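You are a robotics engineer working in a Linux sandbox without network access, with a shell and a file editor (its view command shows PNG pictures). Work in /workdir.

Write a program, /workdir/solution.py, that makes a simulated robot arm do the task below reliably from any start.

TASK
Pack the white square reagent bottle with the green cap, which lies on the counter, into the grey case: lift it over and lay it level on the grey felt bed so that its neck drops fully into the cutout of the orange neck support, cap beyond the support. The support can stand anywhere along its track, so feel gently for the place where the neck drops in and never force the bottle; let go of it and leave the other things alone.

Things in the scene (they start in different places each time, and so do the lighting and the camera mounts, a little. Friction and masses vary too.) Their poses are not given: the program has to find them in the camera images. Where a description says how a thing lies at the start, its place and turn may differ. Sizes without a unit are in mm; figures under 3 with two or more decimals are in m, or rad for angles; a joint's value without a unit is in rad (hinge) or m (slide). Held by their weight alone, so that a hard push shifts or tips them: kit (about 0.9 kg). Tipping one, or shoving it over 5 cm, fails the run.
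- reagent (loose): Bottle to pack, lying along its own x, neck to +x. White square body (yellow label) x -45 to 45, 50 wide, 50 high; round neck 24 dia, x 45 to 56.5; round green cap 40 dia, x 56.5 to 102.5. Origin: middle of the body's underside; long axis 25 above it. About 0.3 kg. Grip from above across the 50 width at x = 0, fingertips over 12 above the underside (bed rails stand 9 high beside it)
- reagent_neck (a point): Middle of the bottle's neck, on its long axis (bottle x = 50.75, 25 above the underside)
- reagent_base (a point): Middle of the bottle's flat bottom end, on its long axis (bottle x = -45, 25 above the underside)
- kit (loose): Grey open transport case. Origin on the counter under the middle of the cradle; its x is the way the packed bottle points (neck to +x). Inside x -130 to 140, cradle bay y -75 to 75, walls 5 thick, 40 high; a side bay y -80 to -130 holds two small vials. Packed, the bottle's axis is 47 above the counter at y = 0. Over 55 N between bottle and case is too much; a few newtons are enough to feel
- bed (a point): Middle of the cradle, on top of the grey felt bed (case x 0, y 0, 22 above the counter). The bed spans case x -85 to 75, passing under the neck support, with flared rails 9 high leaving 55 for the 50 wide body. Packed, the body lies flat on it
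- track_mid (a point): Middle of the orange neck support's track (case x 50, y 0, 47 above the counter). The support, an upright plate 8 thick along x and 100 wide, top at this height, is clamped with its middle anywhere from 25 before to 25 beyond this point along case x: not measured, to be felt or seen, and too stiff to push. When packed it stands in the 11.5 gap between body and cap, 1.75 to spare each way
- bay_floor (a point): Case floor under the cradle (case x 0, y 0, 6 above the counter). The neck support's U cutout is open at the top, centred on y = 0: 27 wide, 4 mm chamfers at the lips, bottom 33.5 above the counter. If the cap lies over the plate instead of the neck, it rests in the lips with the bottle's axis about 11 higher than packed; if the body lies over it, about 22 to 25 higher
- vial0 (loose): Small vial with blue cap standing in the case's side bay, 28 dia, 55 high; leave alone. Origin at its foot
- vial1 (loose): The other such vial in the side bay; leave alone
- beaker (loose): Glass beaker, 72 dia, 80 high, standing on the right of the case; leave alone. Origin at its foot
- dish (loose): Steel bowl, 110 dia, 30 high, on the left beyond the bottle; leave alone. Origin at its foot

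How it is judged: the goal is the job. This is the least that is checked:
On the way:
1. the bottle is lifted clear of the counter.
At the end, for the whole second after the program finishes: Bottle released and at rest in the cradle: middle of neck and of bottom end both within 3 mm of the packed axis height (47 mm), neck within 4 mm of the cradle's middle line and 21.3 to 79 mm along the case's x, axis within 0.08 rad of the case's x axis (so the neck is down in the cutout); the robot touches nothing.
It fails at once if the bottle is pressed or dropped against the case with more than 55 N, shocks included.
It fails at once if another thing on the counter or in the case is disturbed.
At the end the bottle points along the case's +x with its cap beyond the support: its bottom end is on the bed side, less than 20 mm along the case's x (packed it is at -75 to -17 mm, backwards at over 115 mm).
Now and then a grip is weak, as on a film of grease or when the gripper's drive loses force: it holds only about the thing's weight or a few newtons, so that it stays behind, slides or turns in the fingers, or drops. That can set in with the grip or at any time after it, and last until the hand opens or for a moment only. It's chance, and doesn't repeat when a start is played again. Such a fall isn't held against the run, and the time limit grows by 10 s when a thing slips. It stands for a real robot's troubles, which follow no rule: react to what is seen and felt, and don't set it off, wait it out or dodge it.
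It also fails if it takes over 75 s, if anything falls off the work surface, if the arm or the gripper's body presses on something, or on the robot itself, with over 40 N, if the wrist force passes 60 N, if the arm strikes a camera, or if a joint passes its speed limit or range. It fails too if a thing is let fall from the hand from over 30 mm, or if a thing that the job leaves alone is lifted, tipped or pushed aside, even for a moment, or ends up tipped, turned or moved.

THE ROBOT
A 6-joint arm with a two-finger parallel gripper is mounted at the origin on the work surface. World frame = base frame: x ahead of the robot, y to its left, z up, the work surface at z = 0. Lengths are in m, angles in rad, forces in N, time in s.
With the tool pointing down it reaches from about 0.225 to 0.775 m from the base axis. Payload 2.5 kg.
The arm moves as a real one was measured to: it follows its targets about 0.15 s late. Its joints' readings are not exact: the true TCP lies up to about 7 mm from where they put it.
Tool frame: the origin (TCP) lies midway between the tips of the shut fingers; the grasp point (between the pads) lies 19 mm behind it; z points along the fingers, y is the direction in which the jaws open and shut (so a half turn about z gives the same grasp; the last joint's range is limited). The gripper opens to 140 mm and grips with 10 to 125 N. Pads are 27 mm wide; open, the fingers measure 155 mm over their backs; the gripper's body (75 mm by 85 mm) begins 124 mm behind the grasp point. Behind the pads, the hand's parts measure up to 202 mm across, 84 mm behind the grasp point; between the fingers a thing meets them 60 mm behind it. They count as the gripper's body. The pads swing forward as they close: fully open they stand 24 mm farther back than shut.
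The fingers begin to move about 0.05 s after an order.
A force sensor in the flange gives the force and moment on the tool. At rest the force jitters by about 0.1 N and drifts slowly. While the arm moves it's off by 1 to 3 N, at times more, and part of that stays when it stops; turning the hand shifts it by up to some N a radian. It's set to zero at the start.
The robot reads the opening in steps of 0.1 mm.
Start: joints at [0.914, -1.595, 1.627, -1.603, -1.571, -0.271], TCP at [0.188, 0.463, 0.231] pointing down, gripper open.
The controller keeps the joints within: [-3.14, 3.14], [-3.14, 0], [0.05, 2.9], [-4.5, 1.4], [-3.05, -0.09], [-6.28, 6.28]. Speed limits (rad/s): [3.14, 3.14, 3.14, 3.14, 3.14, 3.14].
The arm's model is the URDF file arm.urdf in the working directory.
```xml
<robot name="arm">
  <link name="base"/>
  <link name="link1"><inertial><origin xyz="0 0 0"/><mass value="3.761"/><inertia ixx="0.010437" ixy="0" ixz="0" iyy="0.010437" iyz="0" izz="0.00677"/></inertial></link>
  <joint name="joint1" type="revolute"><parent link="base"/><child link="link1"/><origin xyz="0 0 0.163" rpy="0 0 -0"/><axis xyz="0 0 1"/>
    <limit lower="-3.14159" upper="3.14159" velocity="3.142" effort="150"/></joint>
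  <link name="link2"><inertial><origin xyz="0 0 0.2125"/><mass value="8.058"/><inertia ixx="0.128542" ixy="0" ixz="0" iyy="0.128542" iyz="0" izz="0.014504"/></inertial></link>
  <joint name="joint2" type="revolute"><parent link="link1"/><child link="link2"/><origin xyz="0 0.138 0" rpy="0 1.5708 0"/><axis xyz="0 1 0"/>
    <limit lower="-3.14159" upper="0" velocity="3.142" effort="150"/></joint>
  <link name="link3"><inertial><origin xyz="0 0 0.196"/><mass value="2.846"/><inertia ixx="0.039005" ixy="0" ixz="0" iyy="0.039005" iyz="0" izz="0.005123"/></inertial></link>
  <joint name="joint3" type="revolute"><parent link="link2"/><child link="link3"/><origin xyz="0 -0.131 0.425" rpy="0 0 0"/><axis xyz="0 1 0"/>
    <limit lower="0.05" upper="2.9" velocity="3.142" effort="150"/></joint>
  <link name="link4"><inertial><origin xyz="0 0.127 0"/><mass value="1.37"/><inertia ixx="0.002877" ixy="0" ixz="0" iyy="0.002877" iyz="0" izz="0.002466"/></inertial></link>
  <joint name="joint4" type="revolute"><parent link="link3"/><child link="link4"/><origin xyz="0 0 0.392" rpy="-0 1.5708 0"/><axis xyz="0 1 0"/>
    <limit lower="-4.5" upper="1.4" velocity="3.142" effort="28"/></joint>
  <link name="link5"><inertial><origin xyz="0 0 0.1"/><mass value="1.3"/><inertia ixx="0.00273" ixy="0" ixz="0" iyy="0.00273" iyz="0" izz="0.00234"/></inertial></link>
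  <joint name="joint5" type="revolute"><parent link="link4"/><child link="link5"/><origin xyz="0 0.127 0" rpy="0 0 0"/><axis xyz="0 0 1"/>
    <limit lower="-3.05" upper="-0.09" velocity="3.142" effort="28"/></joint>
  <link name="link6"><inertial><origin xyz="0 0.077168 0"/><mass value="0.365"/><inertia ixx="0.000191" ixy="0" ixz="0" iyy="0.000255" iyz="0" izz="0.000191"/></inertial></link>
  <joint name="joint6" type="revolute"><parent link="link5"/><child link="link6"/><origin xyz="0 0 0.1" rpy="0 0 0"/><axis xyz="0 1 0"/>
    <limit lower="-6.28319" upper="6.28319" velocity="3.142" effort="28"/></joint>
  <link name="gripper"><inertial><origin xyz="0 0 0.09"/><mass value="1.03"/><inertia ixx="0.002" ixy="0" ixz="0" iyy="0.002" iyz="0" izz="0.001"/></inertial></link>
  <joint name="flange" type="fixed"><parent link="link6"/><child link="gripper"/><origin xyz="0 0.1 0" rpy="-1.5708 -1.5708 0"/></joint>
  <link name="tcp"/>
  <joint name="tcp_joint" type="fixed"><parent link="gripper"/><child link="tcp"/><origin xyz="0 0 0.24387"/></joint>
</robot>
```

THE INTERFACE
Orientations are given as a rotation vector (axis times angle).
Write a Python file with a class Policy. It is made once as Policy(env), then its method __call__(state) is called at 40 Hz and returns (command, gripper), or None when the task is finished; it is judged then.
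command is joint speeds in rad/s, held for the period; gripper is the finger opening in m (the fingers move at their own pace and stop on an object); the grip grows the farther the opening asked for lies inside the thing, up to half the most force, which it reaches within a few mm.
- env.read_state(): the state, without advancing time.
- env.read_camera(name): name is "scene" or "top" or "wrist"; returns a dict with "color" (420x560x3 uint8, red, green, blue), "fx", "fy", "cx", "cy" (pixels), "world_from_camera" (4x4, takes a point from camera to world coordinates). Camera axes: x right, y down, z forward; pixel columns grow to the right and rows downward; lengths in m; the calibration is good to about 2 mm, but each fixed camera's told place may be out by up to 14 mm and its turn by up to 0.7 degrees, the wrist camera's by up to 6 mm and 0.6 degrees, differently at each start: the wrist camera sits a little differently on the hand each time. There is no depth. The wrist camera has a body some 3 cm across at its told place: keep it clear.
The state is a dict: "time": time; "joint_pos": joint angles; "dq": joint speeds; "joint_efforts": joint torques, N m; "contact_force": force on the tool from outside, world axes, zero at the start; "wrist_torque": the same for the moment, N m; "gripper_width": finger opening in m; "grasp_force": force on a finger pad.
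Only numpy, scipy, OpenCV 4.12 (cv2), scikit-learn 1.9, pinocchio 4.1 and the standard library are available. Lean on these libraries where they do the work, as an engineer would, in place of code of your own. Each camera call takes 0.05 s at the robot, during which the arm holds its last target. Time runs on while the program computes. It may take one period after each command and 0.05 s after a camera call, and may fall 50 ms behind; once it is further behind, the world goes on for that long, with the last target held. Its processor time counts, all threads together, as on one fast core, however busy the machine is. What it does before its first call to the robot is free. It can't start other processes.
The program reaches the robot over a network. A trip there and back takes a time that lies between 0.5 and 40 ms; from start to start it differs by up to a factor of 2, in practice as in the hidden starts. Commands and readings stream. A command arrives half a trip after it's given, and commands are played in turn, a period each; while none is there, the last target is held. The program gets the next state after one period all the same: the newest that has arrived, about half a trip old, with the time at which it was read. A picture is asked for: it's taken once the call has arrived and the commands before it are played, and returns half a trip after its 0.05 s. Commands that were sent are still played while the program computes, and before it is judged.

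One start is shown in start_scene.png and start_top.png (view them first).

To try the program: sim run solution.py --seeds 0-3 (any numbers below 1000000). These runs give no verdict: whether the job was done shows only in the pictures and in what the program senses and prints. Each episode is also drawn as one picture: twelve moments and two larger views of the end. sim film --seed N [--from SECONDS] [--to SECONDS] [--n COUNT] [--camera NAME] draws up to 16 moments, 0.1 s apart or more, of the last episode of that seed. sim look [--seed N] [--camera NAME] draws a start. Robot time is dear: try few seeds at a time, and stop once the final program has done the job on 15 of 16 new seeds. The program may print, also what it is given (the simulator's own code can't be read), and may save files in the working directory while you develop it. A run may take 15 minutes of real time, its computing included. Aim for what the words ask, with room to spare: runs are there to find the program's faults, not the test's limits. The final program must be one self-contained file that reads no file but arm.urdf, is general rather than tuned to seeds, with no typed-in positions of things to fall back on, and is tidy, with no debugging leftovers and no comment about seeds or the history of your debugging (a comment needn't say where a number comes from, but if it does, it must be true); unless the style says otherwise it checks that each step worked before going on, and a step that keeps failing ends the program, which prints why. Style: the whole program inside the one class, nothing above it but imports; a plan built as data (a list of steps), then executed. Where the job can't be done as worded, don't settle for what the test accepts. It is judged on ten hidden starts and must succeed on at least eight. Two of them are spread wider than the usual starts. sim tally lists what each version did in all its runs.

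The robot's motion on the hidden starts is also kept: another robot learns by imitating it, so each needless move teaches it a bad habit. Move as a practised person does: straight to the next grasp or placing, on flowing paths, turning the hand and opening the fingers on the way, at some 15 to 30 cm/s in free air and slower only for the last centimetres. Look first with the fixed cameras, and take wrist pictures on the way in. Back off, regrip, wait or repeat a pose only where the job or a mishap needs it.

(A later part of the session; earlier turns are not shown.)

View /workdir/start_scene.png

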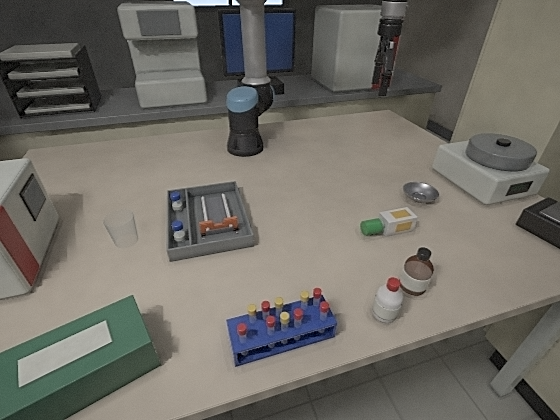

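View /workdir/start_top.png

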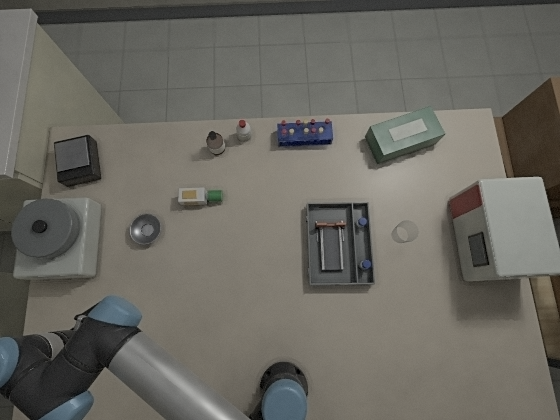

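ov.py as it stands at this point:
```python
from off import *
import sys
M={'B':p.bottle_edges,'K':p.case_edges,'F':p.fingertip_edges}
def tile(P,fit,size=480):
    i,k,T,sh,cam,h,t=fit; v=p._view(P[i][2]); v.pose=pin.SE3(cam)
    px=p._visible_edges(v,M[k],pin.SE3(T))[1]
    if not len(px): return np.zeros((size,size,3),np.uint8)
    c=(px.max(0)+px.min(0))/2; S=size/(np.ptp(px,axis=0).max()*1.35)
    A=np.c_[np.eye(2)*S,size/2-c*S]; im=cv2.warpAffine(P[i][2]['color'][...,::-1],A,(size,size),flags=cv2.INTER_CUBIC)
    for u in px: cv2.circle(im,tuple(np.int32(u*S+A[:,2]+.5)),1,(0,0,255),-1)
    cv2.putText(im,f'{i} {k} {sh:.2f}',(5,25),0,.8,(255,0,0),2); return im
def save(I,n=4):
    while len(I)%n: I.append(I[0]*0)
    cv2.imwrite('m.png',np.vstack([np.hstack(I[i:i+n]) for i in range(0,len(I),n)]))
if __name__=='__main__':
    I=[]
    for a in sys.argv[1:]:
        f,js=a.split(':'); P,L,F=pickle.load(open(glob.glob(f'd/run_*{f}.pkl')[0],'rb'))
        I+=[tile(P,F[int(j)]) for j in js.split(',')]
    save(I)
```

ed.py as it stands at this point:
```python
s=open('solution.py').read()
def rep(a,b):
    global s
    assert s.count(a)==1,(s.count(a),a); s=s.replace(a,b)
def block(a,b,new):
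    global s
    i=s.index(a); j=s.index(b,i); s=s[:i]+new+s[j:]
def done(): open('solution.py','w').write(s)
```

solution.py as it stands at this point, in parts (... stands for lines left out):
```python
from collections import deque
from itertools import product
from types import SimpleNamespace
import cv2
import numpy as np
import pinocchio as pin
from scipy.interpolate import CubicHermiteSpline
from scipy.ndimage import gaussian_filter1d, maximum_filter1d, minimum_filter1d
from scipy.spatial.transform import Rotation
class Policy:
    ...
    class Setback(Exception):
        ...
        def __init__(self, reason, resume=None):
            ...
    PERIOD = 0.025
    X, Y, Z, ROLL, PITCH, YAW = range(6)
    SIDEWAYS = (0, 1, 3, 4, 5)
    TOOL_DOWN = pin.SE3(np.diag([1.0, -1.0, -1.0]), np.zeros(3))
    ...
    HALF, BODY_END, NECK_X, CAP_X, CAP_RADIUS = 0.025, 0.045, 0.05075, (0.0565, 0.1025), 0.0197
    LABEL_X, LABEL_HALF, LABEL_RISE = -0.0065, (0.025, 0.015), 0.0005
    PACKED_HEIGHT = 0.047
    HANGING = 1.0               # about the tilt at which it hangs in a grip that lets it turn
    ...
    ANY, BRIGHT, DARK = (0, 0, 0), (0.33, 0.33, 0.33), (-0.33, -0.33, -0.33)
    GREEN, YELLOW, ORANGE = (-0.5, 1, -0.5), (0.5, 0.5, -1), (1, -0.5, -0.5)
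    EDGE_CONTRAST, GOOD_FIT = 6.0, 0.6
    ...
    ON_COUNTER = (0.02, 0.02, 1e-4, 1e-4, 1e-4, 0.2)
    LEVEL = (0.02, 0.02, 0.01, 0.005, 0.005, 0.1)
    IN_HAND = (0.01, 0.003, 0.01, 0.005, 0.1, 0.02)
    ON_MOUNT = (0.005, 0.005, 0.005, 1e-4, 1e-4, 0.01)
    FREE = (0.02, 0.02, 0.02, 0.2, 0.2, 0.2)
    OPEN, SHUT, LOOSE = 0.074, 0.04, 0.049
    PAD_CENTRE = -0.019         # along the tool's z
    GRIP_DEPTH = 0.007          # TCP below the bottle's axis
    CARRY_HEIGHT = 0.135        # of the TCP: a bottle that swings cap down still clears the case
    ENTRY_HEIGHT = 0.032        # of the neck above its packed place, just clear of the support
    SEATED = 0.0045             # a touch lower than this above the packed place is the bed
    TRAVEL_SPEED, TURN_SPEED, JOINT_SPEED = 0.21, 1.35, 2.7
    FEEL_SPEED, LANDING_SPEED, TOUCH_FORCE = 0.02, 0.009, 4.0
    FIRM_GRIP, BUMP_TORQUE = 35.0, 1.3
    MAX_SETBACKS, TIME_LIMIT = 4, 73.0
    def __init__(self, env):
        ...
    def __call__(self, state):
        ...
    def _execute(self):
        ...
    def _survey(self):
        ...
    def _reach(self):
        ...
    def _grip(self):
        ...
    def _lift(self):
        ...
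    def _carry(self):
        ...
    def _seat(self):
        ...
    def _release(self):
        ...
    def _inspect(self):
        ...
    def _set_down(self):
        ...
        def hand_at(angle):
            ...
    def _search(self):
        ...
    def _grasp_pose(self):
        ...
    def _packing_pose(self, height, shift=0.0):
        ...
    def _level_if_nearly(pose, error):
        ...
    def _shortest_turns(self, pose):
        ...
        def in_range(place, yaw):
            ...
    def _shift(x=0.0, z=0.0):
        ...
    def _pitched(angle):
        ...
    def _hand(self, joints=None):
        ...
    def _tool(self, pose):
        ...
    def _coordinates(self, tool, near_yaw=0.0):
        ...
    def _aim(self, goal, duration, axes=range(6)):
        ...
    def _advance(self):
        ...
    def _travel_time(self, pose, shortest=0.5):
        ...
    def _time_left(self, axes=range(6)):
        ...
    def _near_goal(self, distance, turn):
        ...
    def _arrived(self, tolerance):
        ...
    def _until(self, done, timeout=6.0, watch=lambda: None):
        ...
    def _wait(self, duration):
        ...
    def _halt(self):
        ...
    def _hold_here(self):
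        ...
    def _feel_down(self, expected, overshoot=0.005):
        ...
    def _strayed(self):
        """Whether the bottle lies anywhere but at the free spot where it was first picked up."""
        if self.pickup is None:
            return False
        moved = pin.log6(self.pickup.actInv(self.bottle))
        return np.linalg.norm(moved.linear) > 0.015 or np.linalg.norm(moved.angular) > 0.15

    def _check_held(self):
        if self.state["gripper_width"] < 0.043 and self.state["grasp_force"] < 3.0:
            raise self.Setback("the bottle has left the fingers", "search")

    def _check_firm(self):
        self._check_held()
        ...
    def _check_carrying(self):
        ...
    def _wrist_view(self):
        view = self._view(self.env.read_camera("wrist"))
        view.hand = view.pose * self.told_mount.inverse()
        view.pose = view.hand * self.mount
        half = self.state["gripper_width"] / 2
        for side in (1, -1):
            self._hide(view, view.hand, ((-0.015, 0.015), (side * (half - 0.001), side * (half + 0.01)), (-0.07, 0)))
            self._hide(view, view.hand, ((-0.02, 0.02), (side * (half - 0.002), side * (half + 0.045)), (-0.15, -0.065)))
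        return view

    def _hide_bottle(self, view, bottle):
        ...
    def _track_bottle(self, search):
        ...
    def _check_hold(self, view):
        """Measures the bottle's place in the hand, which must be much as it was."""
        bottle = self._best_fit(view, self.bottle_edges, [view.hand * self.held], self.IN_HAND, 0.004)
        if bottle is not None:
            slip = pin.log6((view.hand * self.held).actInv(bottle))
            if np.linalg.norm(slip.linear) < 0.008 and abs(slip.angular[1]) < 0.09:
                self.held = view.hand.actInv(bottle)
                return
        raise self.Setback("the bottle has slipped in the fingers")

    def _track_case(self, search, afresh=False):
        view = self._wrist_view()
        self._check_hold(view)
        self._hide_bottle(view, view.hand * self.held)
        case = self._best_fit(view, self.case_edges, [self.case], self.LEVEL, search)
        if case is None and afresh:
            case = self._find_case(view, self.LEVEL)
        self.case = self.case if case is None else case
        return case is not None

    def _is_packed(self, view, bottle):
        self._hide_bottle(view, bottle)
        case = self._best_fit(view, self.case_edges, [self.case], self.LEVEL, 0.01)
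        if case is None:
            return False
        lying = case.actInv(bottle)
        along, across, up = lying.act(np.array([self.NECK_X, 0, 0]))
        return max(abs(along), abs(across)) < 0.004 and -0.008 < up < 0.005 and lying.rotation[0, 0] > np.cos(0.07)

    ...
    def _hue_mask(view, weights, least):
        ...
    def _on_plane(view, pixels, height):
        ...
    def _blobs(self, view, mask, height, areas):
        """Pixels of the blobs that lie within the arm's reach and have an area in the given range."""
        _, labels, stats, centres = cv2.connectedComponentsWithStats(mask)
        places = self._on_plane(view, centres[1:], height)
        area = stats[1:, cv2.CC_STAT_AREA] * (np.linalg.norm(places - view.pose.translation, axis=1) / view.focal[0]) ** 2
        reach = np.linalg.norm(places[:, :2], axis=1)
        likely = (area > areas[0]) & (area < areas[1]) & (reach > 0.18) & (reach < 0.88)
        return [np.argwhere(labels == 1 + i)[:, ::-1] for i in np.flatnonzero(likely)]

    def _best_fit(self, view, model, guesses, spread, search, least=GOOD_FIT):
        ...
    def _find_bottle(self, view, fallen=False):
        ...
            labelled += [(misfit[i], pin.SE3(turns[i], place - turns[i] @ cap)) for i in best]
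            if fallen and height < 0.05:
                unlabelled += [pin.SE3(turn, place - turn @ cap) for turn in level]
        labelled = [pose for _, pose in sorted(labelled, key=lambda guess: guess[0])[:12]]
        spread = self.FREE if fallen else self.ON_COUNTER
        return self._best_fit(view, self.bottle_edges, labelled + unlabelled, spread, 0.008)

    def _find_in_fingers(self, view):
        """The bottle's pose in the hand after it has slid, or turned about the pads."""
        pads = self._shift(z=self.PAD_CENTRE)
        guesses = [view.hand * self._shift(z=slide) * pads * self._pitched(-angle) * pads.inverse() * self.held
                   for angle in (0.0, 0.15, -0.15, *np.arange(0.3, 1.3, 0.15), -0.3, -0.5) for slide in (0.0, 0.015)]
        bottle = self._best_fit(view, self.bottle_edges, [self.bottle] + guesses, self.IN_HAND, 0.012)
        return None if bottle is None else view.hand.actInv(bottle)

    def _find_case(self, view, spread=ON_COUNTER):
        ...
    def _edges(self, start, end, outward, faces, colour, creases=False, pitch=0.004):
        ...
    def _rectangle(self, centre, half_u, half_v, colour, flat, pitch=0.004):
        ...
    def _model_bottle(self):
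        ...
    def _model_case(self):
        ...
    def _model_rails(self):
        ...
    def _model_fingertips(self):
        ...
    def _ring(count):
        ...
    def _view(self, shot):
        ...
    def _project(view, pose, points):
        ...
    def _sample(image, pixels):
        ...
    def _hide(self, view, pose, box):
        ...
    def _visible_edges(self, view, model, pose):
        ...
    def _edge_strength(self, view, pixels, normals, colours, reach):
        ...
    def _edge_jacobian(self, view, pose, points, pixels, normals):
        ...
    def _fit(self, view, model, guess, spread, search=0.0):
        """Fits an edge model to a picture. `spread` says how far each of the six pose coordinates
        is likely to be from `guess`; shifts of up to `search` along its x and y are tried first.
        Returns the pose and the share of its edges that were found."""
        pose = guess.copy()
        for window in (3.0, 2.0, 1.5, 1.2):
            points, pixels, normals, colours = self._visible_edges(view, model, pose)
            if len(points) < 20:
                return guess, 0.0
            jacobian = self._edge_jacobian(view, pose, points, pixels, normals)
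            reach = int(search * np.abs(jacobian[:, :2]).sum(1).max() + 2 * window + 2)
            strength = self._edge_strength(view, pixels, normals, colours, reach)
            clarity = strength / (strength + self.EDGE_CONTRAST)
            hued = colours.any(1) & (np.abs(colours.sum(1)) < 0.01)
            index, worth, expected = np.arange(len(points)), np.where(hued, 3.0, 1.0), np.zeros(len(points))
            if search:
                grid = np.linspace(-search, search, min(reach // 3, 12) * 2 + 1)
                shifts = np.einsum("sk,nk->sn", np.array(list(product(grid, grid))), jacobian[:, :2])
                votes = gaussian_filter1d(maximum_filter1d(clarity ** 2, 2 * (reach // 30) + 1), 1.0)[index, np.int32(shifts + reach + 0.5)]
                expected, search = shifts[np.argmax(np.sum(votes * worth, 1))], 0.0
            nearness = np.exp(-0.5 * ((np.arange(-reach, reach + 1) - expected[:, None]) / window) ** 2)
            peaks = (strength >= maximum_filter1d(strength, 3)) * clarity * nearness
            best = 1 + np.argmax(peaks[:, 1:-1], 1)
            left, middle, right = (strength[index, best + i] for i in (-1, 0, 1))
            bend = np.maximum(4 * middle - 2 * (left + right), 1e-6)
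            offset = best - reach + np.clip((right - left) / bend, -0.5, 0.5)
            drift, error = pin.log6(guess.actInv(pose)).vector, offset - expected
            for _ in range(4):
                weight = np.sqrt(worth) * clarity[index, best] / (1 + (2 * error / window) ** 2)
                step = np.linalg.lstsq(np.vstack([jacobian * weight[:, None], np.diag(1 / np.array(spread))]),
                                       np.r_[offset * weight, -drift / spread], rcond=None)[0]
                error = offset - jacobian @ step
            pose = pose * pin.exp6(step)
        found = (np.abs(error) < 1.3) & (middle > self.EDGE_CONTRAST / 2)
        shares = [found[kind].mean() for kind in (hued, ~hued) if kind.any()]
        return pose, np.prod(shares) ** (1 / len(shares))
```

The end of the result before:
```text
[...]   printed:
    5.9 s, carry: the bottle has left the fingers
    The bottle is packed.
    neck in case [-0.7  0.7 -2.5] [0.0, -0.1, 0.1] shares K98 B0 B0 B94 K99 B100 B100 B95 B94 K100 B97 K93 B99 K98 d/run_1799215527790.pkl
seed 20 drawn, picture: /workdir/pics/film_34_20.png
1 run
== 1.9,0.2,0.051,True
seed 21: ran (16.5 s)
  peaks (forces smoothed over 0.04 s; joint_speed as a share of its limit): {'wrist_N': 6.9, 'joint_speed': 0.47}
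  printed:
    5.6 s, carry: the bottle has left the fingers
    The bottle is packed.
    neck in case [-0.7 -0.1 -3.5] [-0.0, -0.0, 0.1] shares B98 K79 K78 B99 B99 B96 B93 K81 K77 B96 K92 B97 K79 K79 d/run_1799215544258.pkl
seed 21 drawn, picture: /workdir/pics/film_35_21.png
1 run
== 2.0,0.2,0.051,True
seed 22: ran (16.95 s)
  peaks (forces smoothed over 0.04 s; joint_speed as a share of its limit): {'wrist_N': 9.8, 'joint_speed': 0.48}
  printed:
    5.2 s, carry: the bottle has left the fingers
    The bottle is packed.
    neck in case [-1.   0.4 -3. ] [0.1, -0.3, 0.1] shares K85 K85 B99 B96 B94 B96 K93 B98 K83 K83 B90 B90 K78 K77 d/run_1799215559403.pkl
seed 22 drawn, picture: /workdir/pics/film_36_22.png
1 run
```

```bash
cd /workdir; python - <<'E'
from ov import *
I=[]
for f in ('527790','544258','559403'):
  P,L,F=pickle.load(open(glob.glob(f'd/run_*{f}.pkl')[0],'rb'))
  last={}
  for x in F:
    if x[1]=='B' and x[3]>.6 and x[6]>6: last[x[0]]=x
  xs=list(last.values()); 
  for x in xs: print(f,x[0],'%.1f'%x[6],P6(pin.SE3(x[2])))
  I+=[tile(P,x,400) for x in (xs[0],xs[2],xs[3],xs[-1])]
save(I)
E
```

View /workdir/m.png

```bash
cd /workdir; sed -n 1,420p solution.py
```

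```text
527790 7 7.2 [ 585.04 -229.29   54.7     8.03   -5.26    7.66]
527790 8 7.2 [ 584.3  -229.09   57.21    8.85   -2.9     7.51]
527790 9 7.8 [ 584.25 -229.61   57.11    7.81   -2.56    7.73]
527790 10 11.6 [ 584.19 -229.75   89.79    7.85   -2.46    7.57]
527790 11 11.6 [ 584.29 -229.79   96.57    7.83   -2.47    7.59]
527790 12 12.4 [ 585.06 -201.85   97.8     0.22   -0.17    1.09]
527790 13 15.3 [ 584.27 -200.43   46.44    0.22   -0.19    1.  ]
544258 7 7.0 [482.54 -85.18  51.31 -12.67  -0.43 -10.98]
544258 8 7.0 [482.51 -85.17  51.29 -12.64  -0.3  -10.94]
544258 9 7.6 [482.26 -85.11  50.86 -12.58  -0.16 -10.78]
544258 10 11.3 [481.95 -84.72  82.42 -12.55   0.09 -10.82]
544258 11 11.3 [482.06 -84.74  90.64 -12.53   0.02 -10.85]
544258 12 12.1 [484.52 -76.05  97.01  -0.29   0.11 -16.12]
544258 13 15.2 [484.54 -76.08  45.83   0.1   -0.3  -16.07]
559403 7 6.6 [ 571.11 -186.82   57.76   10.24   -6.75   36.1 ]
559403 8 6.9 [ 571.29 -186.9    57.81    9.86   -6.84   36.18]
559403 9 7.6 [ 571.9  -186.49   58.81    9.6    -7.98   35.82]
559403 10 11.3 [ 570.73 -186.8    90.57    9.69   -7.57   35.87]
559403 11 11.8 [ 574.75 -180.07  137.15    6.41   -4.61   25.5 ]
559403 12 12.6 [ 582.51 -168.47   98.61    0.07    0.56    6.3 ]
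559403 13 15.6 [ 581.57 -168.3    46.21    0.22   -0.54    6.42]
```

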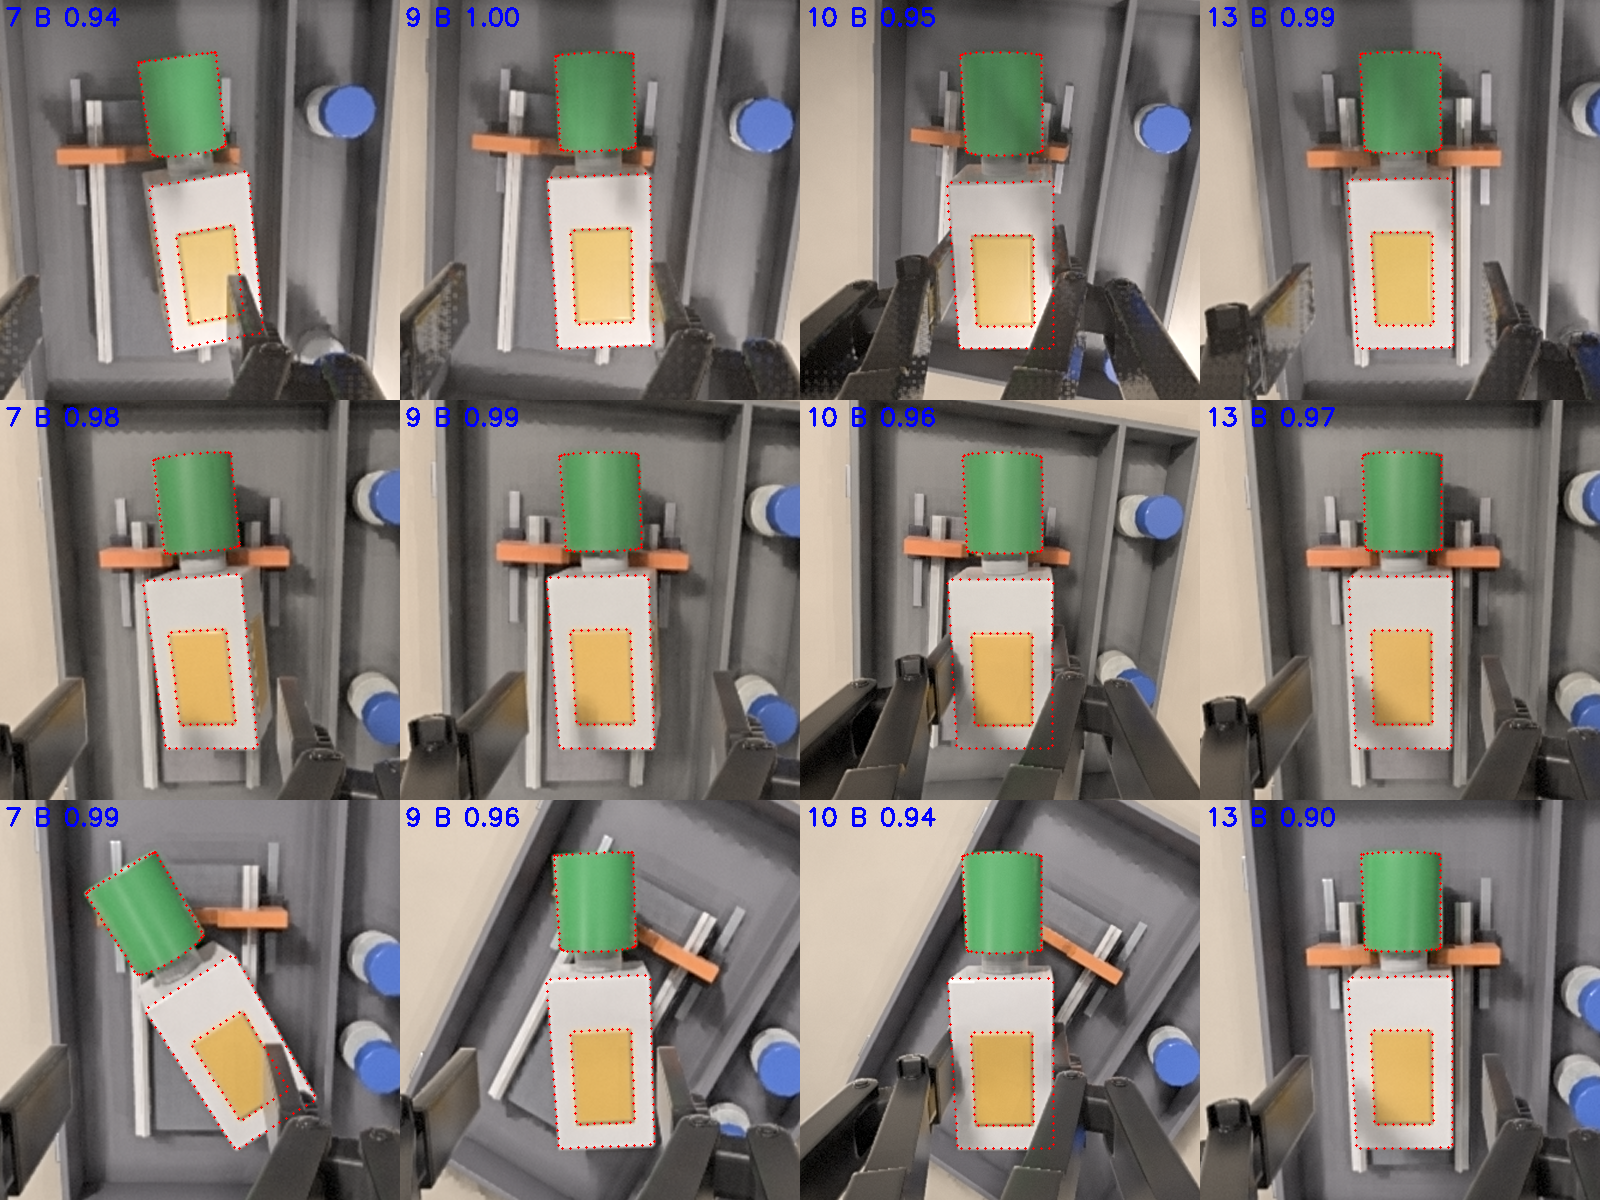

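```text
from collections import deque
from itertools import product
from types import SimpleNamespace

import cv2
import numpy as np
import pinocchio as pin
from scipy.interpolate import CubicHermiteSpline
from scipy.ndimage import gaussian_filter1d, maximum_filter1d, minimum_filter1d
from scipy.spatial.transform import Rotation


class Policy:
    """Packs the reagent bottle into its case.

    The fixed cameras give a rough pose of bottle and case. The bottle is gripped with the wrist
    camera over its cap, so that one picture shows both the held neck and the support; edge models
    fitted to it line the two up, and the last centimetres are lowered by feel.

    A hand pose is written x, y, z, roll, pitch, yaw, with the angles of the bottle it would hold.
    """

    class Setback(Exception):
        """A step did not work out; `resume` names the step to go on from, if not the plan's."""

        def __init__(self, reason, resume=None):
            super().__init__(reason)
            self.resume = resume

    PERIOD = 0.025
    X, Y, Z, ROLL, PITCH, YAW = range(6)
    SIDEWAYS = (0, 1, 3, 4, 5)
    TOOL_DOWN = pin.SE3(np.diag([1.0, -1.0, -1.0]), np.zeros(3))

    # Bottle, about the middle of its body; the label and the cap as they show in pictures.
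    HALF, BODY_END, NECK_X, CAP_X, CAP_RADIUS = 0.025, 0.045, 0.05075, (0.0565, 0.1025), 0.0197
    LABEL_X, LABEL_HALF, LABEL_RISE = -0.0065, (0.025, 0.015), 0.0005
    PACKED_HEIGHT = 0.047
    HANGING = 1.0               # about the tilt at which it hangs in a grip that lets it turn

    # Colour filters that are higher on the inner side of an edge; ANY takes every contrast.
    ANY, BRIGHT, DARK = (0, 0, 0), (0.33, 0.33, 0.33), (-0.33, -0.33, -0.33)
    GREEN, YELLOW, ORANGE = (-0.5, 1, -0.5), (0.5, 0.5, -1), (1, -0.5, -0.5)
    EDGE_CONTRAST, GOOD_FIT = 6.0, 0.6

    # How far a pose may be from its guess: x, y, z, then turns about them.
    ON_COUNTER = (0.02, 0.02, 1e-4, 1e-4, 1e-4, 0.2)
    LEVEL = (0.02, 0.02, 0.01, 0.005, 0.005, 0.1)
    IN_HAND = (0.01, 0.003, 0.01, 0.005, 0.1, 0.02)
    ON_MOUNT = (0.005, 0.005, 0.005, 1e-4, 1e-4, 0.01)
    FREE = (0.02, 0.02, 0.02, 0.2, 0.2, 0.2)

    OPEN, SHUT, LOOSE = 0.074, 0.04, 0.049
    PAD_CENTRE = -0.019         # along the tool's z
    GRIP_DEPTH = 0.007          # TCP below the bottle's axis
    CARRY_HEIGHT = 0.135        # of the TCP: a bottle that swings cap down still clears the case
    ENTRY_HEIGHT = 0.032        # of the neck above its packed place, just clear of the support
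    SEATED = 0.0045             # a touch lower than this above the packed place is the bed
    TRAVEL_SPEED, TURN_SPEED, JOINT_SPEED = 0.21, 1.35, 2.7
    FEEL_SPEED, LANDING_SPEED, TOUCH_FORCE = 0.02, 0.009, 4.0
    FIRM_GRIP, BUMP_TORQUE = 35.0, 1.3
    MAX_SETBACKS, TIME_LIMIT = 4, 73.0

    def __init__(self, env):
        cv2.setNumThreads(1)
        self.env = env
        self.arm = pin.buildModelFromUrdf("arm.urdf")
        self.arm_data = self.arm.createData()
        self.tcp = self.arm.getFrameId("tcp")
        self.bottle_edges, self.case_edges = self._model_bottle(), self._model_case()
        self.rail_edges, self.fingertip_edges = self._model_rails(), self._model_fingertips()

        # name, action, the step to go on from when it fails
        self.plan = [
            ("survey", self._survey, "survey"),
            ("reach", self._reach, "search"),
            ("grip", self._grip, "search"),
            ("lift", self._lift, "set down"),
            ("carry", self._carry, "set down"),
            ("seat", self._seat, "set down"),
            ("release", self._release, "release"),
            ("inspect", self._inspect, "search"),
        ]
        # Steps run only after a mishap; the plan then goes on from "reach".
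        self.recovery = [
            ("set down", self._set_down, "search"),
            ("search", self._search, "search"),
        ]

        self.state = env.read_state()
        self.joints = np.array(self.state["joint_pos"], float)
        self.target = self._coordinates(self._hand(self.joints))
        self.home = self.target.copy()
        self.paths = [(None, 0.0, 0.0)] * 6
        self.goal, self.velocity, self.clock = self.target.copy(), np.zeros(6), 0.0
        self.opening = self.state["gripper_width"]
        self.told_mount = self.mount = None     # wrist camera on the hand
        self.bottle = self.case = None          # in the world
        self.held = None                        # bottle in the hand
        self.bottle_to_case = None              # as one fixed camera saw it, so free of its offset
        self.pickup = None                      # where the bottle first lay
        self.torques = deque(maxlen=12)
        self.commands = self._execute()

    def __call__(self, state):
        self.state = state
        self.torques.append(state["wrist_torque"])
        if state["time"] > self.TIME_LIMIT:
            print("Giving up: out of time.")
            return None
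        return next(self.commands, None)

    def _execute(self):
        steps = self.plan + self.recovery
        names = [name for name, _, _ in steps]
        setbacks, index = dict.fromkeys(names, 0), 0
        while True:
            name, action, fallback = steps[index]
            try:
                yield from action()
            except self.Setback as setback:
                print(f"{self.state['time']:.1f} s, {name}: {setback}")
                yield from self._halt()
                setbacks[name] += 1
                if setbacks[name] > self.MAX_SETBACKS:
                    print(f"Giving up: step '{name}' keeps failing.")
                    return
                index = names.index(setback.resume or fallback)
                continue
            if index == len(self.plan) - 1:
                print("The bottle is packed.")
                return
            index = index + 1 if index + 1 < len(steps) else names.index("reach")

    # ------------------------------------------------------------------ steps

    def _survey(self):
        """Finds bottle and case with the fixed cameras, and the wrist camera's seat on the hand."""
        for camera in ("top", "scene"):
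            view = self._view(self.env.read_camera(camera))
            bottle, case = self._find_bottle(view), self._find_case(view)
            self.bottle = bottle if self.bottle is None else self.bottle
            self.case = case if self.case is None else self.case
            if bottle is not None and case is not None:
                self.bottle, self.case = bottle, case
                self.bottle_to_case = case.translation[:2] - bottle.translation[:2]
            if self.bottle is not None and self.case is not None:
                break
        else:
            raise self.Setback(f"cannot see the {'bottle' if self.bottle is None else 'case'}")
        view, hand = self._view(self.env.read_camera("wrist")), self._hand(self.state["joint_pos"])
        guesses = [hand * self._shift(z=depth) for depth in (0.0, -0.004, 0.004)]
        seen = self._best_fit(view, self.fingertip_edges, guesses, self.ON_MOUNT, 0.01)
        self.told_mount = hand.actInv(view.pose)
        self.mount = self.told_mount if seen is None else seen.actInv(view.pose)
        yield from ()

    def _reach(self):
        """One sweep down around the bottle, corrected twice from the wrist camera. A bottle that
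        has strayed may lie close to something, so the last stretch is then felt."""
        self.opening, caution = self.OPEN, 0.04 if self._strayed() else 0.0
        grasp = self._grasp_pose()
        gap = np.abs(grasp - self.target)
        if not caution and gap[:2].max() < 0.006 and gap[3:].max() < 0.08:
            self._aim(grasp, max(0.3, np.sqrt(8 * gap[self.Z])))
            yield from self._until(lambda: self._arrived(0.006))
            return
        grasp[self.YAW] = self._shortest_turns(grasp)
        duration = self._travel_time(grasp)
        self._aim(grasp, duration, self.SIDEWAYS)
        self._aim(grasp[self.Z] + 0.1, duration, [self.Z])
        yield from self._until(lambda: self._near_goal(0.075, 0.5))
        if not self._track_bottle(0.035):
            yield from self._until(lambda: self._near_goal(0.005, 0.05))
            if not self._track_bottle(0.035):
                raise self.Setback("the bottle is not where it was expected")
        grasp = self._grasp_pose()
        duration = max(self._time_left(), self._travel_time(grasp))
        self._aim(grasp, duration, self.SIDEWAYS)
        self._aim(grasp[self.Z] + caution, duration + 0.65, [self.Z])
        yield from self._until(lambda: self._time_left(self.SIDEWAYS) == 0)
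        if self._track_bottle(0.006):
            grasp = self._grasp_pose()
            self._aim(grasp, 0.35, self.SIDEWAYS)
            self._aim(grasp[self.Z] + caution, self._time_left(), [self.Z])
        if self.pickup is None:
            self.pickup = self.bottle
            if self.bottle_to_case is not None:
                self.case.translation[:2] = self.bottle.translation[:2] + self.bottle_to_case
        yield from self._until(lambda: self._arrived(0.006))
        if caution:
            yield from self._feel_down(grasp[self.Z], overshoot=0.0)
            if self.target[self.Z] > grasp[self.Z] + 0.018:
                raise self.Setback("the fingers cannot get down beside the bottle")

    def _grip(self):
        """Closes, slowly over the last millimetres so as not to rock the bottle."""
        for self.opening in np.r_[[0.056] * 3, np.linspace(0.055, 0.046, 7), self.SHUT]:
            yield self._advance()
        yield from self._until(lambda: self.state["grasp_force"] > 1.5 * self.FIRM_GRIP, 0.4)
        if not 0.044 < self.state["gripper_width"] < 0.054:
            raise self.Setback("the fingers did not close on the bottle's body")
        if self.state["grasp_force"] < self.FIRM_GRIP:
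            raise self.Setback("the grip is weak")
        # The jaws centre the bottle and square it up, which leaves its place along x and z, and its pitch.
        lying = self._hand().actInv(self.bottle)
        pitch = pin.rpy.matrixToRpy((self.TOOL_DOWN * lying).rotation)[1]
        self.held = self._shift(*lying.translation[[0, 2]]) * self.TOOL_DOWN * self._pitched(pitch)

    def _lift(self):
        """Starts upwards and returns once the bottle is seen to have come along."""
        clear = max(0.08, self.target[self.Z] + 0.05) if self._strayed() else self.target[self.Z] + 0.035
        self._aim(max(self.CARRY_HEIGHT, clear + 0.02), 0.9, [self.Z])
        yield from self._until(lambda: self.target[self.Z] > clear, watch=self._check_firm)
        self._check_hold(self._wrist_view())

    def _carry(self):
        """Swings over to the case and sinks to just above the support."""
        entry = self._packing_pose(self.ENTRY_HEIGHT)
        entry[self.YAW] = self._shortest_turns(entry)
        self._aim(entry, self._travel_time(entry), self.SIDEWAYS)
        yield from self._until(lambda: self._near_goal(0.07, 0.35), watch=self._check_carrying)
        if not self._track_case(0.03):
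            yield from self._until(lambda: self._near_goal(0.02, 0.1), watch=self._check_carrying)
            if not self._track_case(0.04, afresh=True):
                raise self.Setback("the support is not where it was expected")
        entry = self._packing_pose(self.ENTRY_HEIGHT)
        duration = max(self._time_left(), self._travel_time(entry))
        self._aim(entry, duration, self.SIDEWAYS)
        self._aim(entry, duration + 0.35, [self.Z])
        yield from self._until(lambda: self._time_left() < 0.15, watch=self._check_carrying)

    def _seat(self):
        """Lowers the neck into the cutout. The height of an early touch tells whether the body or
        the cap came down on the support, and so which way along the track to try next."""
        shift, stride, last_way = 0.0, 0.002, 0
        if not self._track_case(0.006):
            raise self.Setback("lost sight of the support")
        for _ in range(8):
            packed = self._packing_pose(0.0, shift)
            gap = np.abs(packed - self.target)
            off = np.linalg.norm(gap[:2]) + 0.1 * gap[3:].max()
            self._aim(packed, max(0.25, np.sqrt(25 * off)), self.SIDEWAYS)
            yield from self._until(lambda: self._time_left(self.SIDEWAYS) < 0.3 and self._time_left([self.Z]) < 0.05,
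                                   watch=self._check_held)
            yield from self._feel_down(packed[self.Z])
            if self.target[self.Z] - packed[self.Z] < self.SEATED:
                return
            if not self._track_case(0.004):
                raise self.Setback("lost sight of the support")
            height = self.target[self.Z] - self._packing_pose(0.0)[self.Z]
            if height < self.SEATED:
                return
            way = 1 if height < 0.017 else -1
            print(f"The {'cap' if way > 0 else 'body'} touched {height * 1000:.0f} mm up; feeling on.")
            stride = stride / 2 if way == -last_way else stride
            shift, last_way = shift + way * stride, way
            self._aim(self.target[self.Z] + 0.006, 0.3, [self.Z])
            yield from self._until(lambda: self._arrived(0.003), watch=self._check_held)
        raise self.Setback("the neck does not drop into the cutout")

    def _release(self):
        self.opening, self.bottle, self.held = self.OPEN, self._hand() * self.held, None
        yield from self._until(lambda: self.state["gripper_width"] > 0.06, 1.5)
        if self.state["gripper_width"] < 0.055:
            raise self.Setback("the fingers do not open")

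    def _inspect(self):
        """Withdraws, and checks on the way that the bottle lies packed."""
        if self.target[self.Z] < 0.1:
            self._aim(self.target[self.Z] + 0.07, 0.65, [self.Z])
            yield from self._until(lambda: self._time_left() == 0)
        view = self._wrist_view()
        packed = self.case * self._shift(-self.NECK_X)
        bottle = self._best_fit(view, self.bottle_edges, [packed], self.LEVEL, 0.005)
        if bottle is None or not self._is_packed(view, bottle):
            raise self.Setback("the bottle does not lie packed")

    def _set_down(self):
        """Lays a badly held bottle back where it first lay, so that it can be gripped afresh."""
        self._check_held()
        view = self._wrist_view()
        held = self._find_in_fingers(view)
        if held is None:
            pads = self._shift(z=self.PAD_CENTRE)
            held = pads * self._pitched(-self.HANGING) * pads.inverse() * self.held
        self.held, bottle = held, view.hand * held
        if self._is_packed(view, bottle):
            raise self.Setback("the bottle has slid into its place", "release")

        # The bottle's lower end goes down first, then the hand swings it flat about that end.
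        tilt = pin.rpy.matrixToRpy(bottle.rotation)[1]
        end = self._shift(self.CAP_X[1], z=-self.CAP_RADIUS) if tilt > 0.09 else \
            self._shift(np.copysign(self.BODY_END, tilt), z=-self.HALF)
        clearance = (bottle * end).translation[2]
        pads = held.actInv(np.array([0, 0, self.PAD_CENTRE]))
        turn = self._coordinates(self.pickup * self.TOOL_DOWN, self.target[self.YAW])
        turn[self.YAW] = self._shortest_turns(turn)

        def hand_at(angle):
            place = (self.pickup * end * self._pitched(angle) * end.inverse()).act(pads)
            return np.r_[place + [0, 0, self.PAD_CENTRE], 0.0, self.target[self.PITCH], turn[self.YAW]]

        touch = hand_at(tilt)
        if np.linalg.norm(touch[:2] - self.target[:2]) > 0.03:
            self._aim(self.target[self.Z] + max(0.0, 0.06 - clearance), 0.6, [self.Z])
            yield from self._until(lambda: clearance > 0.05 or self._time_left() < 0.15, watch=self._check_held)
            self._aim(touch, self._travel_time(touch), self.SIDEWAYS)
            yield from self._until(lambda: self._time_left() < 0.2, watch=self._check_held)
        else:
            self._aim(touch, 0.5, self.SIDEWAYS)
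        if self.target[self.Z] > touch[self.Z] + 0.02:
            self._aim(touch[self.Z] + 0.015, 0.7, [self.Z])
            yield from self._until(lambda: self._arrived(0.003), watch=self._check_held)
        yield from self._feel_down(touch[self.Z])
        if abs(tilt) > 0.09:
            self.opening, rest = self.LOOSE, self.state["contact_force"]
            offset = self.target - touch
            for angle in np.linspace(tilt, 0.0, 10 + int(60 * abs(tilt))):
                self._aim(hand_at(angle) + offset * angle / tilt, 0.1)
                yield self._advance()
                if np.linalg.norm(self.state["contact_force"] - rest) > 15:
                    self._hold_here()
                    break
            yield from self._until(lambda: self._arrived(0.003))
        yield from self._release()

    def _search(self):
        """Opens the hand and, unless the bottle has stayed put, rises to see where it has come to lie."""
        self.opening, self.held = self.OPEN, None
        yield from self._until(lambda: self.state["gripper_width"] > 0.07, 0.6)
        if self.pickup is not None and not self._strayed() and self._track_bottle(0.01):
            return
        self._aim(max(self.target[self.Z], self.CARRY_HEIGHT + 0.01), 0.9, [self.Z])
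        yield from self._wait(0.4)
        self._aim(0.0, 0.5, [self.ROLL, self.PITCH])
        yield from self._until(lambda: self._arrived(0.005))
        view = self._wrist_view()
        bottle = self._find_bottle(view, fallen=True)
        if bottle is not None and self._is_packed(view, bottle):
            raise self.Setback("the bottle lies in its place", "inspect")
        for camera in ("scene", "top"):
            if bottle is None:
                view = self._view(self.env.read_camera(camera))
                bottle = self._find_bottle(view)
                bottle = self._find_bottle(view, fallen=True) if bottle is None else bottle
        if bottle is None:
            aside = self.target + np.r_[0.3 * (self.home - self.target)[:2], 0.04, 0, 0, 0]
            self._aim(aside, self._travel_time(aside))
            yield from self._until(lambda: self._arrived(0.005))
            raise self.Setback("cannot see the bottle")
        pose = self._coordinates(bottle * self.TOOL_DOWN)
        pose[self.ROLL] = (pose[self.ROLL] + np.pi / 4) % (np.pi / 2) - np.pi / 4
        self.bottle = self._tool(self._level_if_nearly(pose, 0.06)) * self.TOOL_DOWN

    # ------------------------------------------------------------------ where the hand should be

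    def _grasp_pose(self):
        tool = self.bottle * self.TOOL_DOWN * self._shift(z=self.GRIP_DEPTH)
        return self._level_if_nearly(self._coordinates(tool, self.goal[self.YAW]), 0.05)

    def _packing_pose(self, height, shift=0.0):
        """Hand pose that puts the held neck `height` above the support, `shift` along the track."""
        pose = self._coordinates(self.case * self.held.inverse(), self.goal[self.YAW])
        pose = self._level_if_nearly(pose, 0.022)
        pose[:3] = 0.0
        neck = (self._tool(pose) * self.held).act(np.array([self.NECK_X, 0, 0]))
        pose[:3] = self.case.act(np.array([shift, 0, height])) - neck
        return pose

    @staticmethod
    def _level_if_nearly(pose, error):
        """Tilts too small to be told from the error of a fit are taken as none."""
        pose[3:5] = np.where(np.abs(pose[3:5]) < error, 0.0, np.clip(pose[3:5], -0.6, 0.6))
        return pose

    def _shortest_turns(self, pose):
        """The winding of the pose's yaw that needs the least turning, on to the case included,
        while the last joint stays in its range."""
        def in_range(place, yaw):
            swing = np.arctan2(place[1], place[0]) - np.arctan2(self.target[1], self.target[0])
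            return abs(self.joints[5] + swing - (yaw - self.target[self.YAW])) < 5.9

        case_yaw = pin.rpy.matrixToRpy(self.case.rotation)[2]
        windings = 2 * np.pi * np.arange(-2, 3)
        return min((abs(first - self.target[self.YAW]) + 1.01 * abs(second - first), first)
                   for first, second in product(pose[self.YAW] + windings, case_yaw + windings)
                   if in_range(pose, first) and in_range(self.case.translation, second))[1]

    # ------------------------------------------------------------------ motion

    @staticmethod
    def _shift(x=0.0, z=0.0):
        return pin.SE3(np.eye(3), np.array([x, 0.0, z]))

    @staticmethod
    def _pitched(angle):
        return pin.SE3(pin.rpy.rpyToMatrix(0.0, angle, 0.0), np.zeros(3))

    def _hand(self, joints=None):
        joints = self.state["joint_pos"] if joints is None else joints
        pin.framesForwardKinematics(self.arm, self.arm_data, np.asarray(joints, float))
        return self.arm_data.oMf[self.tcp].copy()

    def _tool(self, pose):
        return pin.SE3(pin.rpy.rpyToMatrix(pose[3:]), pose[:3]) * self.TOOL_DOWN

    def _coordinates(self, tool, near_yaw=0.0):
        pose = np.r_[tool.translation, pin.rpy.matrixToRpy((tool * self.TOOL_DOWN).rotation)]
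        pose[self.YAW] += 2 * np.pi * round((near_yaw - pose[self.YAW]) / (2 * np.pi))
        return pose

    def _aim(self, goal, duration, axes=range(6)):
        """Bends the motion of some axes, without a jump in speed, to come to rest at `goal`."""
        goal, duration = np.broadcast_to(goal, 6), max(duration, 2 * self.PERIOD)
        for axis in axes:
            path = CubicHermiteSpline([0, duration], [self.target[axis], goal[axis]], [self.velocity[axis], 0])
            self.paths[axis], self.goal[axis] = (path, self.clock, self.clock + duration), goal[axis]

    def _advance(self):
```

```bash
cd /workdir; python - <<'E'
from ed import *
rep("    X, Y, Z, ROLL, PITCH, YAW = range(6)\n","    Z, ROLL, PITCH, YAW = range(2, 6)\n")
rep("    SIDEWAYS = (0, 1, 3, 4, 5)\n","    SIDEWAYS = (0, 1, ROLL, PITCH, YAW)\n")
rep("0.21, 1.35, 2.7","0.2, 1.35, 2.7")
rep("""        for self.opening in np.r_[[0.056] * 3, np.linspace(0.055, 0.046, 7), self.SHUT]:
""","""        for opening in np.r_[[0.056] * 3, np.linspace(0.055, 0.046, 7), self.SHUT]:
            self.opening = opening
""")
rep("[packed], self.LEVEL, 0.005)","[packed], self.IN_HAND, 0.005)")
rep("-0.008 < up < 0.005 and","-0.012 < up < 0.005 and")
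rep("""            raise self.Setback("the bottle has slid into its place", "release")

        # The bottle's lower end goes down first, then the hand swings it flat about that end.
        tilt = pin.rpy.matrixToRpy(bottle.rotation)[1]
        end = self._shift(self.CAP_X[1], z=-self.CAP_RADIUS) if tilt > 0.09 else \\
            self._shift(np.copysign(self.BODY_END, tilt), z=-self.HALF)
""","""            raise self.Setback("the bottle has slid into its place", "release")
        if not self._alike(bottle, self.bottle, 0.006, 0.08):
            yield from self._lay_at_pickup(bottle)
        yield from self._release()

    def _lay_at_pickup(self, bottle):
        \"\"\"The bottle's lower end goes down first, then the hand swings it flat about that end.\"\"\"
        tilt = pin.rpy.matrixToRpy(bottle.rotation)[1]
        if tilt > 0.09:
            end = self._shift(self.CAP_X[1], z=-self.CAP_RADIUS)
        else:
            end = self._shift(np.copysign(self.BODY_END, tilt), z=-self.HALF)
""")
rep("pads = held.actInv(","pads = self.held.actInv(")
rep("""            yield from self._until(lambda: self._arrived(0.003))
        yield from self._release()
""","""            yield from self._until(lambda: self._arrived(0.003))
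""")
rep('"""Lays a badly held bottle back where it first lay, so that it can be gripped afresh."""','"""Puts a badly held bottle down, unless it never rose, so that it can be gripped afresh."""')
block("        if self.pickup is None:\n            return False","    def _check_held",'''        return self.pickup is not None and not self._alike(self.bottle, self.pickup, 0.015, 0.15)

    @staticmethod
    def _alike(pose, other, distance, angle):
        difference = pin.log6(pose.actInv(other))
        return np.linalg.norm(difference.linear) < distance and np.linalg.norm(difference.angular) < angle

''')
block("        if bottle is not None:\n            slip","    def _track_case",'''        if bottle is None or not self._alike(bottle, view.hand * self.held, 0.008, 0.09):
            raise self.Setback("the bottle has slipped in the fingers")
        self.held = view.hand.actInv(bottle)

''')
rep("""        if held is None:
            pads = self._shift(z=self.PAD_CENTRE)
            held = pads * self._pitched(-self.HANGING) * pads.inverse() * self.held
        self.held, bottle = held, view.hand * held
""","""        self.held = self._turned_in_fingers(self.HANGING) if held is None else held
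        bottle = view.hand * self.held
""")
block("    def _find_in_fingers","        bottle = self._best_fit(view, self.bottle_edges, [self.bottle] + g",'''    def _turned_in_fingers(self, angle):
        """The held bottle's pose in the hand if its cap has swung down by `angle` about the pads."""
        pads = self._shift(z=self.PAD_CENTRE)
        return pads * self._pitched(-angle) * pads.inverse() * self.held

    def _find_in_fingers(self, view):
        """The bottle's pose in the hand after it has slid or turned."""
        angles = (0.0, 0.15, -0.15, *np.arange(0.3, 1.3, 0.15), -0.3, -0.5)
        guesses = [view.hand * self._shift(z=slide) * self._turned_in_fingers(angle)
                   for angle in angles for slide in (0.0, 0.015)]
''')
rep("        yield from ()\n","        yield from ()  # a step like the others, though it needs no motion\n")
rep("""            self._hide(view, view.hand, ((-0.015, 0.015), (side * (half - 0.001), side * (half + 0.01)), (-0.07, 0)))
            self._hide(view, view.hand, ((-0.02, 0.02), (side * (half - 0.002), side * (half + 0.045)), (-0.15, -0.065)))
""","""            pad = (-0.015, 0.015), (side * (half - 0.001), side * (half + 0.01)), (-0.07, 0)
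            links = (-0.02, 0.02), (side * (half - 0.002), side * (half + 0.045)), (-0.15, -0.065)
            self._hide(view, view.hand, pad)
            self._hide(view, view.hand, links)
""")
rep("""        area = stats[1:, cv2.CC_STAT_AREA] * (np.linalg.norm(places - view.pose.translation, axis=1) / view.focal[0]) ** 2
""","""        pixel_size = np.linalg.norm(places - view.pose.translation, axis=1) / view.focal[0]
        area = stats[1:, cv2.CC_STAT_AREA] * pixel_size ** 2
""")
rep("""                votes = gaussian_filter1d(maximum_filter1d(clarity ** 2, 2 * (reach // 30) + 1), 1.0)[index, np.int32(shifts + reach + 0.5)]
""","""                spread_out = gaussian_filter1d(maximum_filter1d(clarity ** 2, 2 * (reach // 30) + 1), 1.0)
                votes = spread_out[index, np.int32(shifts + reach + 0.5)]
""")
done()
E
awk 'length>120{print FILENAME": "FNR}' solution.py
python - <<'E'
from ov import *
for f in sorted(glob.glob('d/run_*')):
  D=pickle.load(open(f,'rb'))
  if len(D)<3: continue
  P,L,F=D; i,k,T,sh,cam,h,t=F[-1]
  if k!='K' or sh<.6 or P[i][3]['gripper_width']<.06: continue
  v=p._view(P[i][2]); v.pose=pin.SE3(cam); v.hand=pin.SE3(h); g=.037; case=pin.SE3(T)
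  for sd in(1,-1):
    p._hide(v,v.hand,((-.015,.015),(sd*(g-.001),sd*(g+.01)),(-.07,0)));p._hide(v,v.hand,((-.02,.02),(sd*(g-.002),sd*(g+.045)),(-.15,-.065)))
  b=p._best_fit(v,M['B'],[case*p._shift(-p.NECK_X)],p.IN_HAND,.005); q=case.actInv(b)
  print(np.round(np.r_[q.act(np.array([p.NECK_X,0,0]))*1e3,P6(q)[4:]],1),end='')
E
cat > inj3.txt <<'E'
    once=True
    def _packing_pose(s,h,shift=0.): return super()._packing_pose(h,shift-(.0032 if s.once else 0))
    def _seat(s):
        s.SEATED=.014 if s.once else Base.SEATED
        yield from super()._seat(); s.once=False
E
cat solution.py devtail.txt inj3.txt > dev.py; echo; sim run dev.py --seeds 23; . inj.sh; inj 24 0,9,0.0502,False
```

```text
[-0.2  0.6 -0.5 -0.8 -0.1][ 0.7  0.2 -1.2 -0.6 -0.2][ 0.1  0.  -2.  -0.7 -0. ][ 0.4  0.5 -1.  -0.5 -0.1][-0.2  0.3 -1.1 -0.6 -0.1][ 0.1  0.6 -1.3 -0.5  0.1][-0.5  0.3 -1.5 -0.8 -0.1][-0.3  0.3 -1.3 -0.3  0. ][-0.4  0.5 -1.1 -0.5 -0.2][ 0.3 -0.4 -1.7 -0.6 -0.5][ 0.1 -0.  -1.6 -1.1 -0.1][ 0.2 -0.6 -1.5 -1.1 -0. ][ 0.3  0.5 -1.5 -0.8 -0.1][ 1.   0.2 -2.2 -0.9  0.1][ 0.   0.1 -2.4 -0.7 -0.3][-0.4  0.4 -2.6 -0.5 -0.2][-0.1  1.  -1.6 -0.2  0. ][-2.1 -0.  -2.4 -0.3 -0. ][ 0.5  0.  -2.  -1.3 -0. ][ 0.2  0.3 -1.2 -0.7  0. ][ 0.7  0.3 -1.1 -0.4 -0. ][-0.3  0.6 -1.5 -0.9 -0.2][-0.8 -0.4 -2.2 -0.3 -0.3][ 0.6  0.3 -1.6 -1.2  0. ][-0.5  0.6 -1.7 -0.8  0. ][-0.1 -0.2 -2.2 -0.8  0. ][-0.3  0.1 -1.7 -1.5  0. ]
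seed 23: ran (19.37 s)
  peaks (forces smoothed over 0.04 s; joint_speed as a share of its limit): {'wrist_N': 7.3, 'joint_speed': 0.19}
  printed:
    8.6 s, inspect: the bottle does not lie packed
    The bottle is packed.
    neck in case [-0.7  0.1 -2.1] [-0.0, -0.6, -0.0] shares B100 K86 K86 B100 B99 B99 B96 K100 B97 K83 K83 B95 K81 K81 d/run_1799215666238.pkl
seed 23 drawn, picture: /workdir/pics/film_37_23.png
1 run
== 0,9,0.0502,False
seed 24: ran (12.06 s)
  peaks (forces smoothed over 0.04 s; joint_speed as a share of its limit): {'wrist_N': 8.76, 'joint_speed': 0.26}
  printed:
    3.8 s, lift: the grip has gone weak
    The bottle is packed.
    neck in case [ 0.4  0.7 -1.4] [0.1, -0.7, -0.0] shares B93 B92 K0 K0 B93 B95 B97 K85 K82 B98 K91 B78 B78 K90 d/run_1799215672083.pkl
seed 24 drawn, picture: /workdir/pics/film_38_24.png
1 run
```

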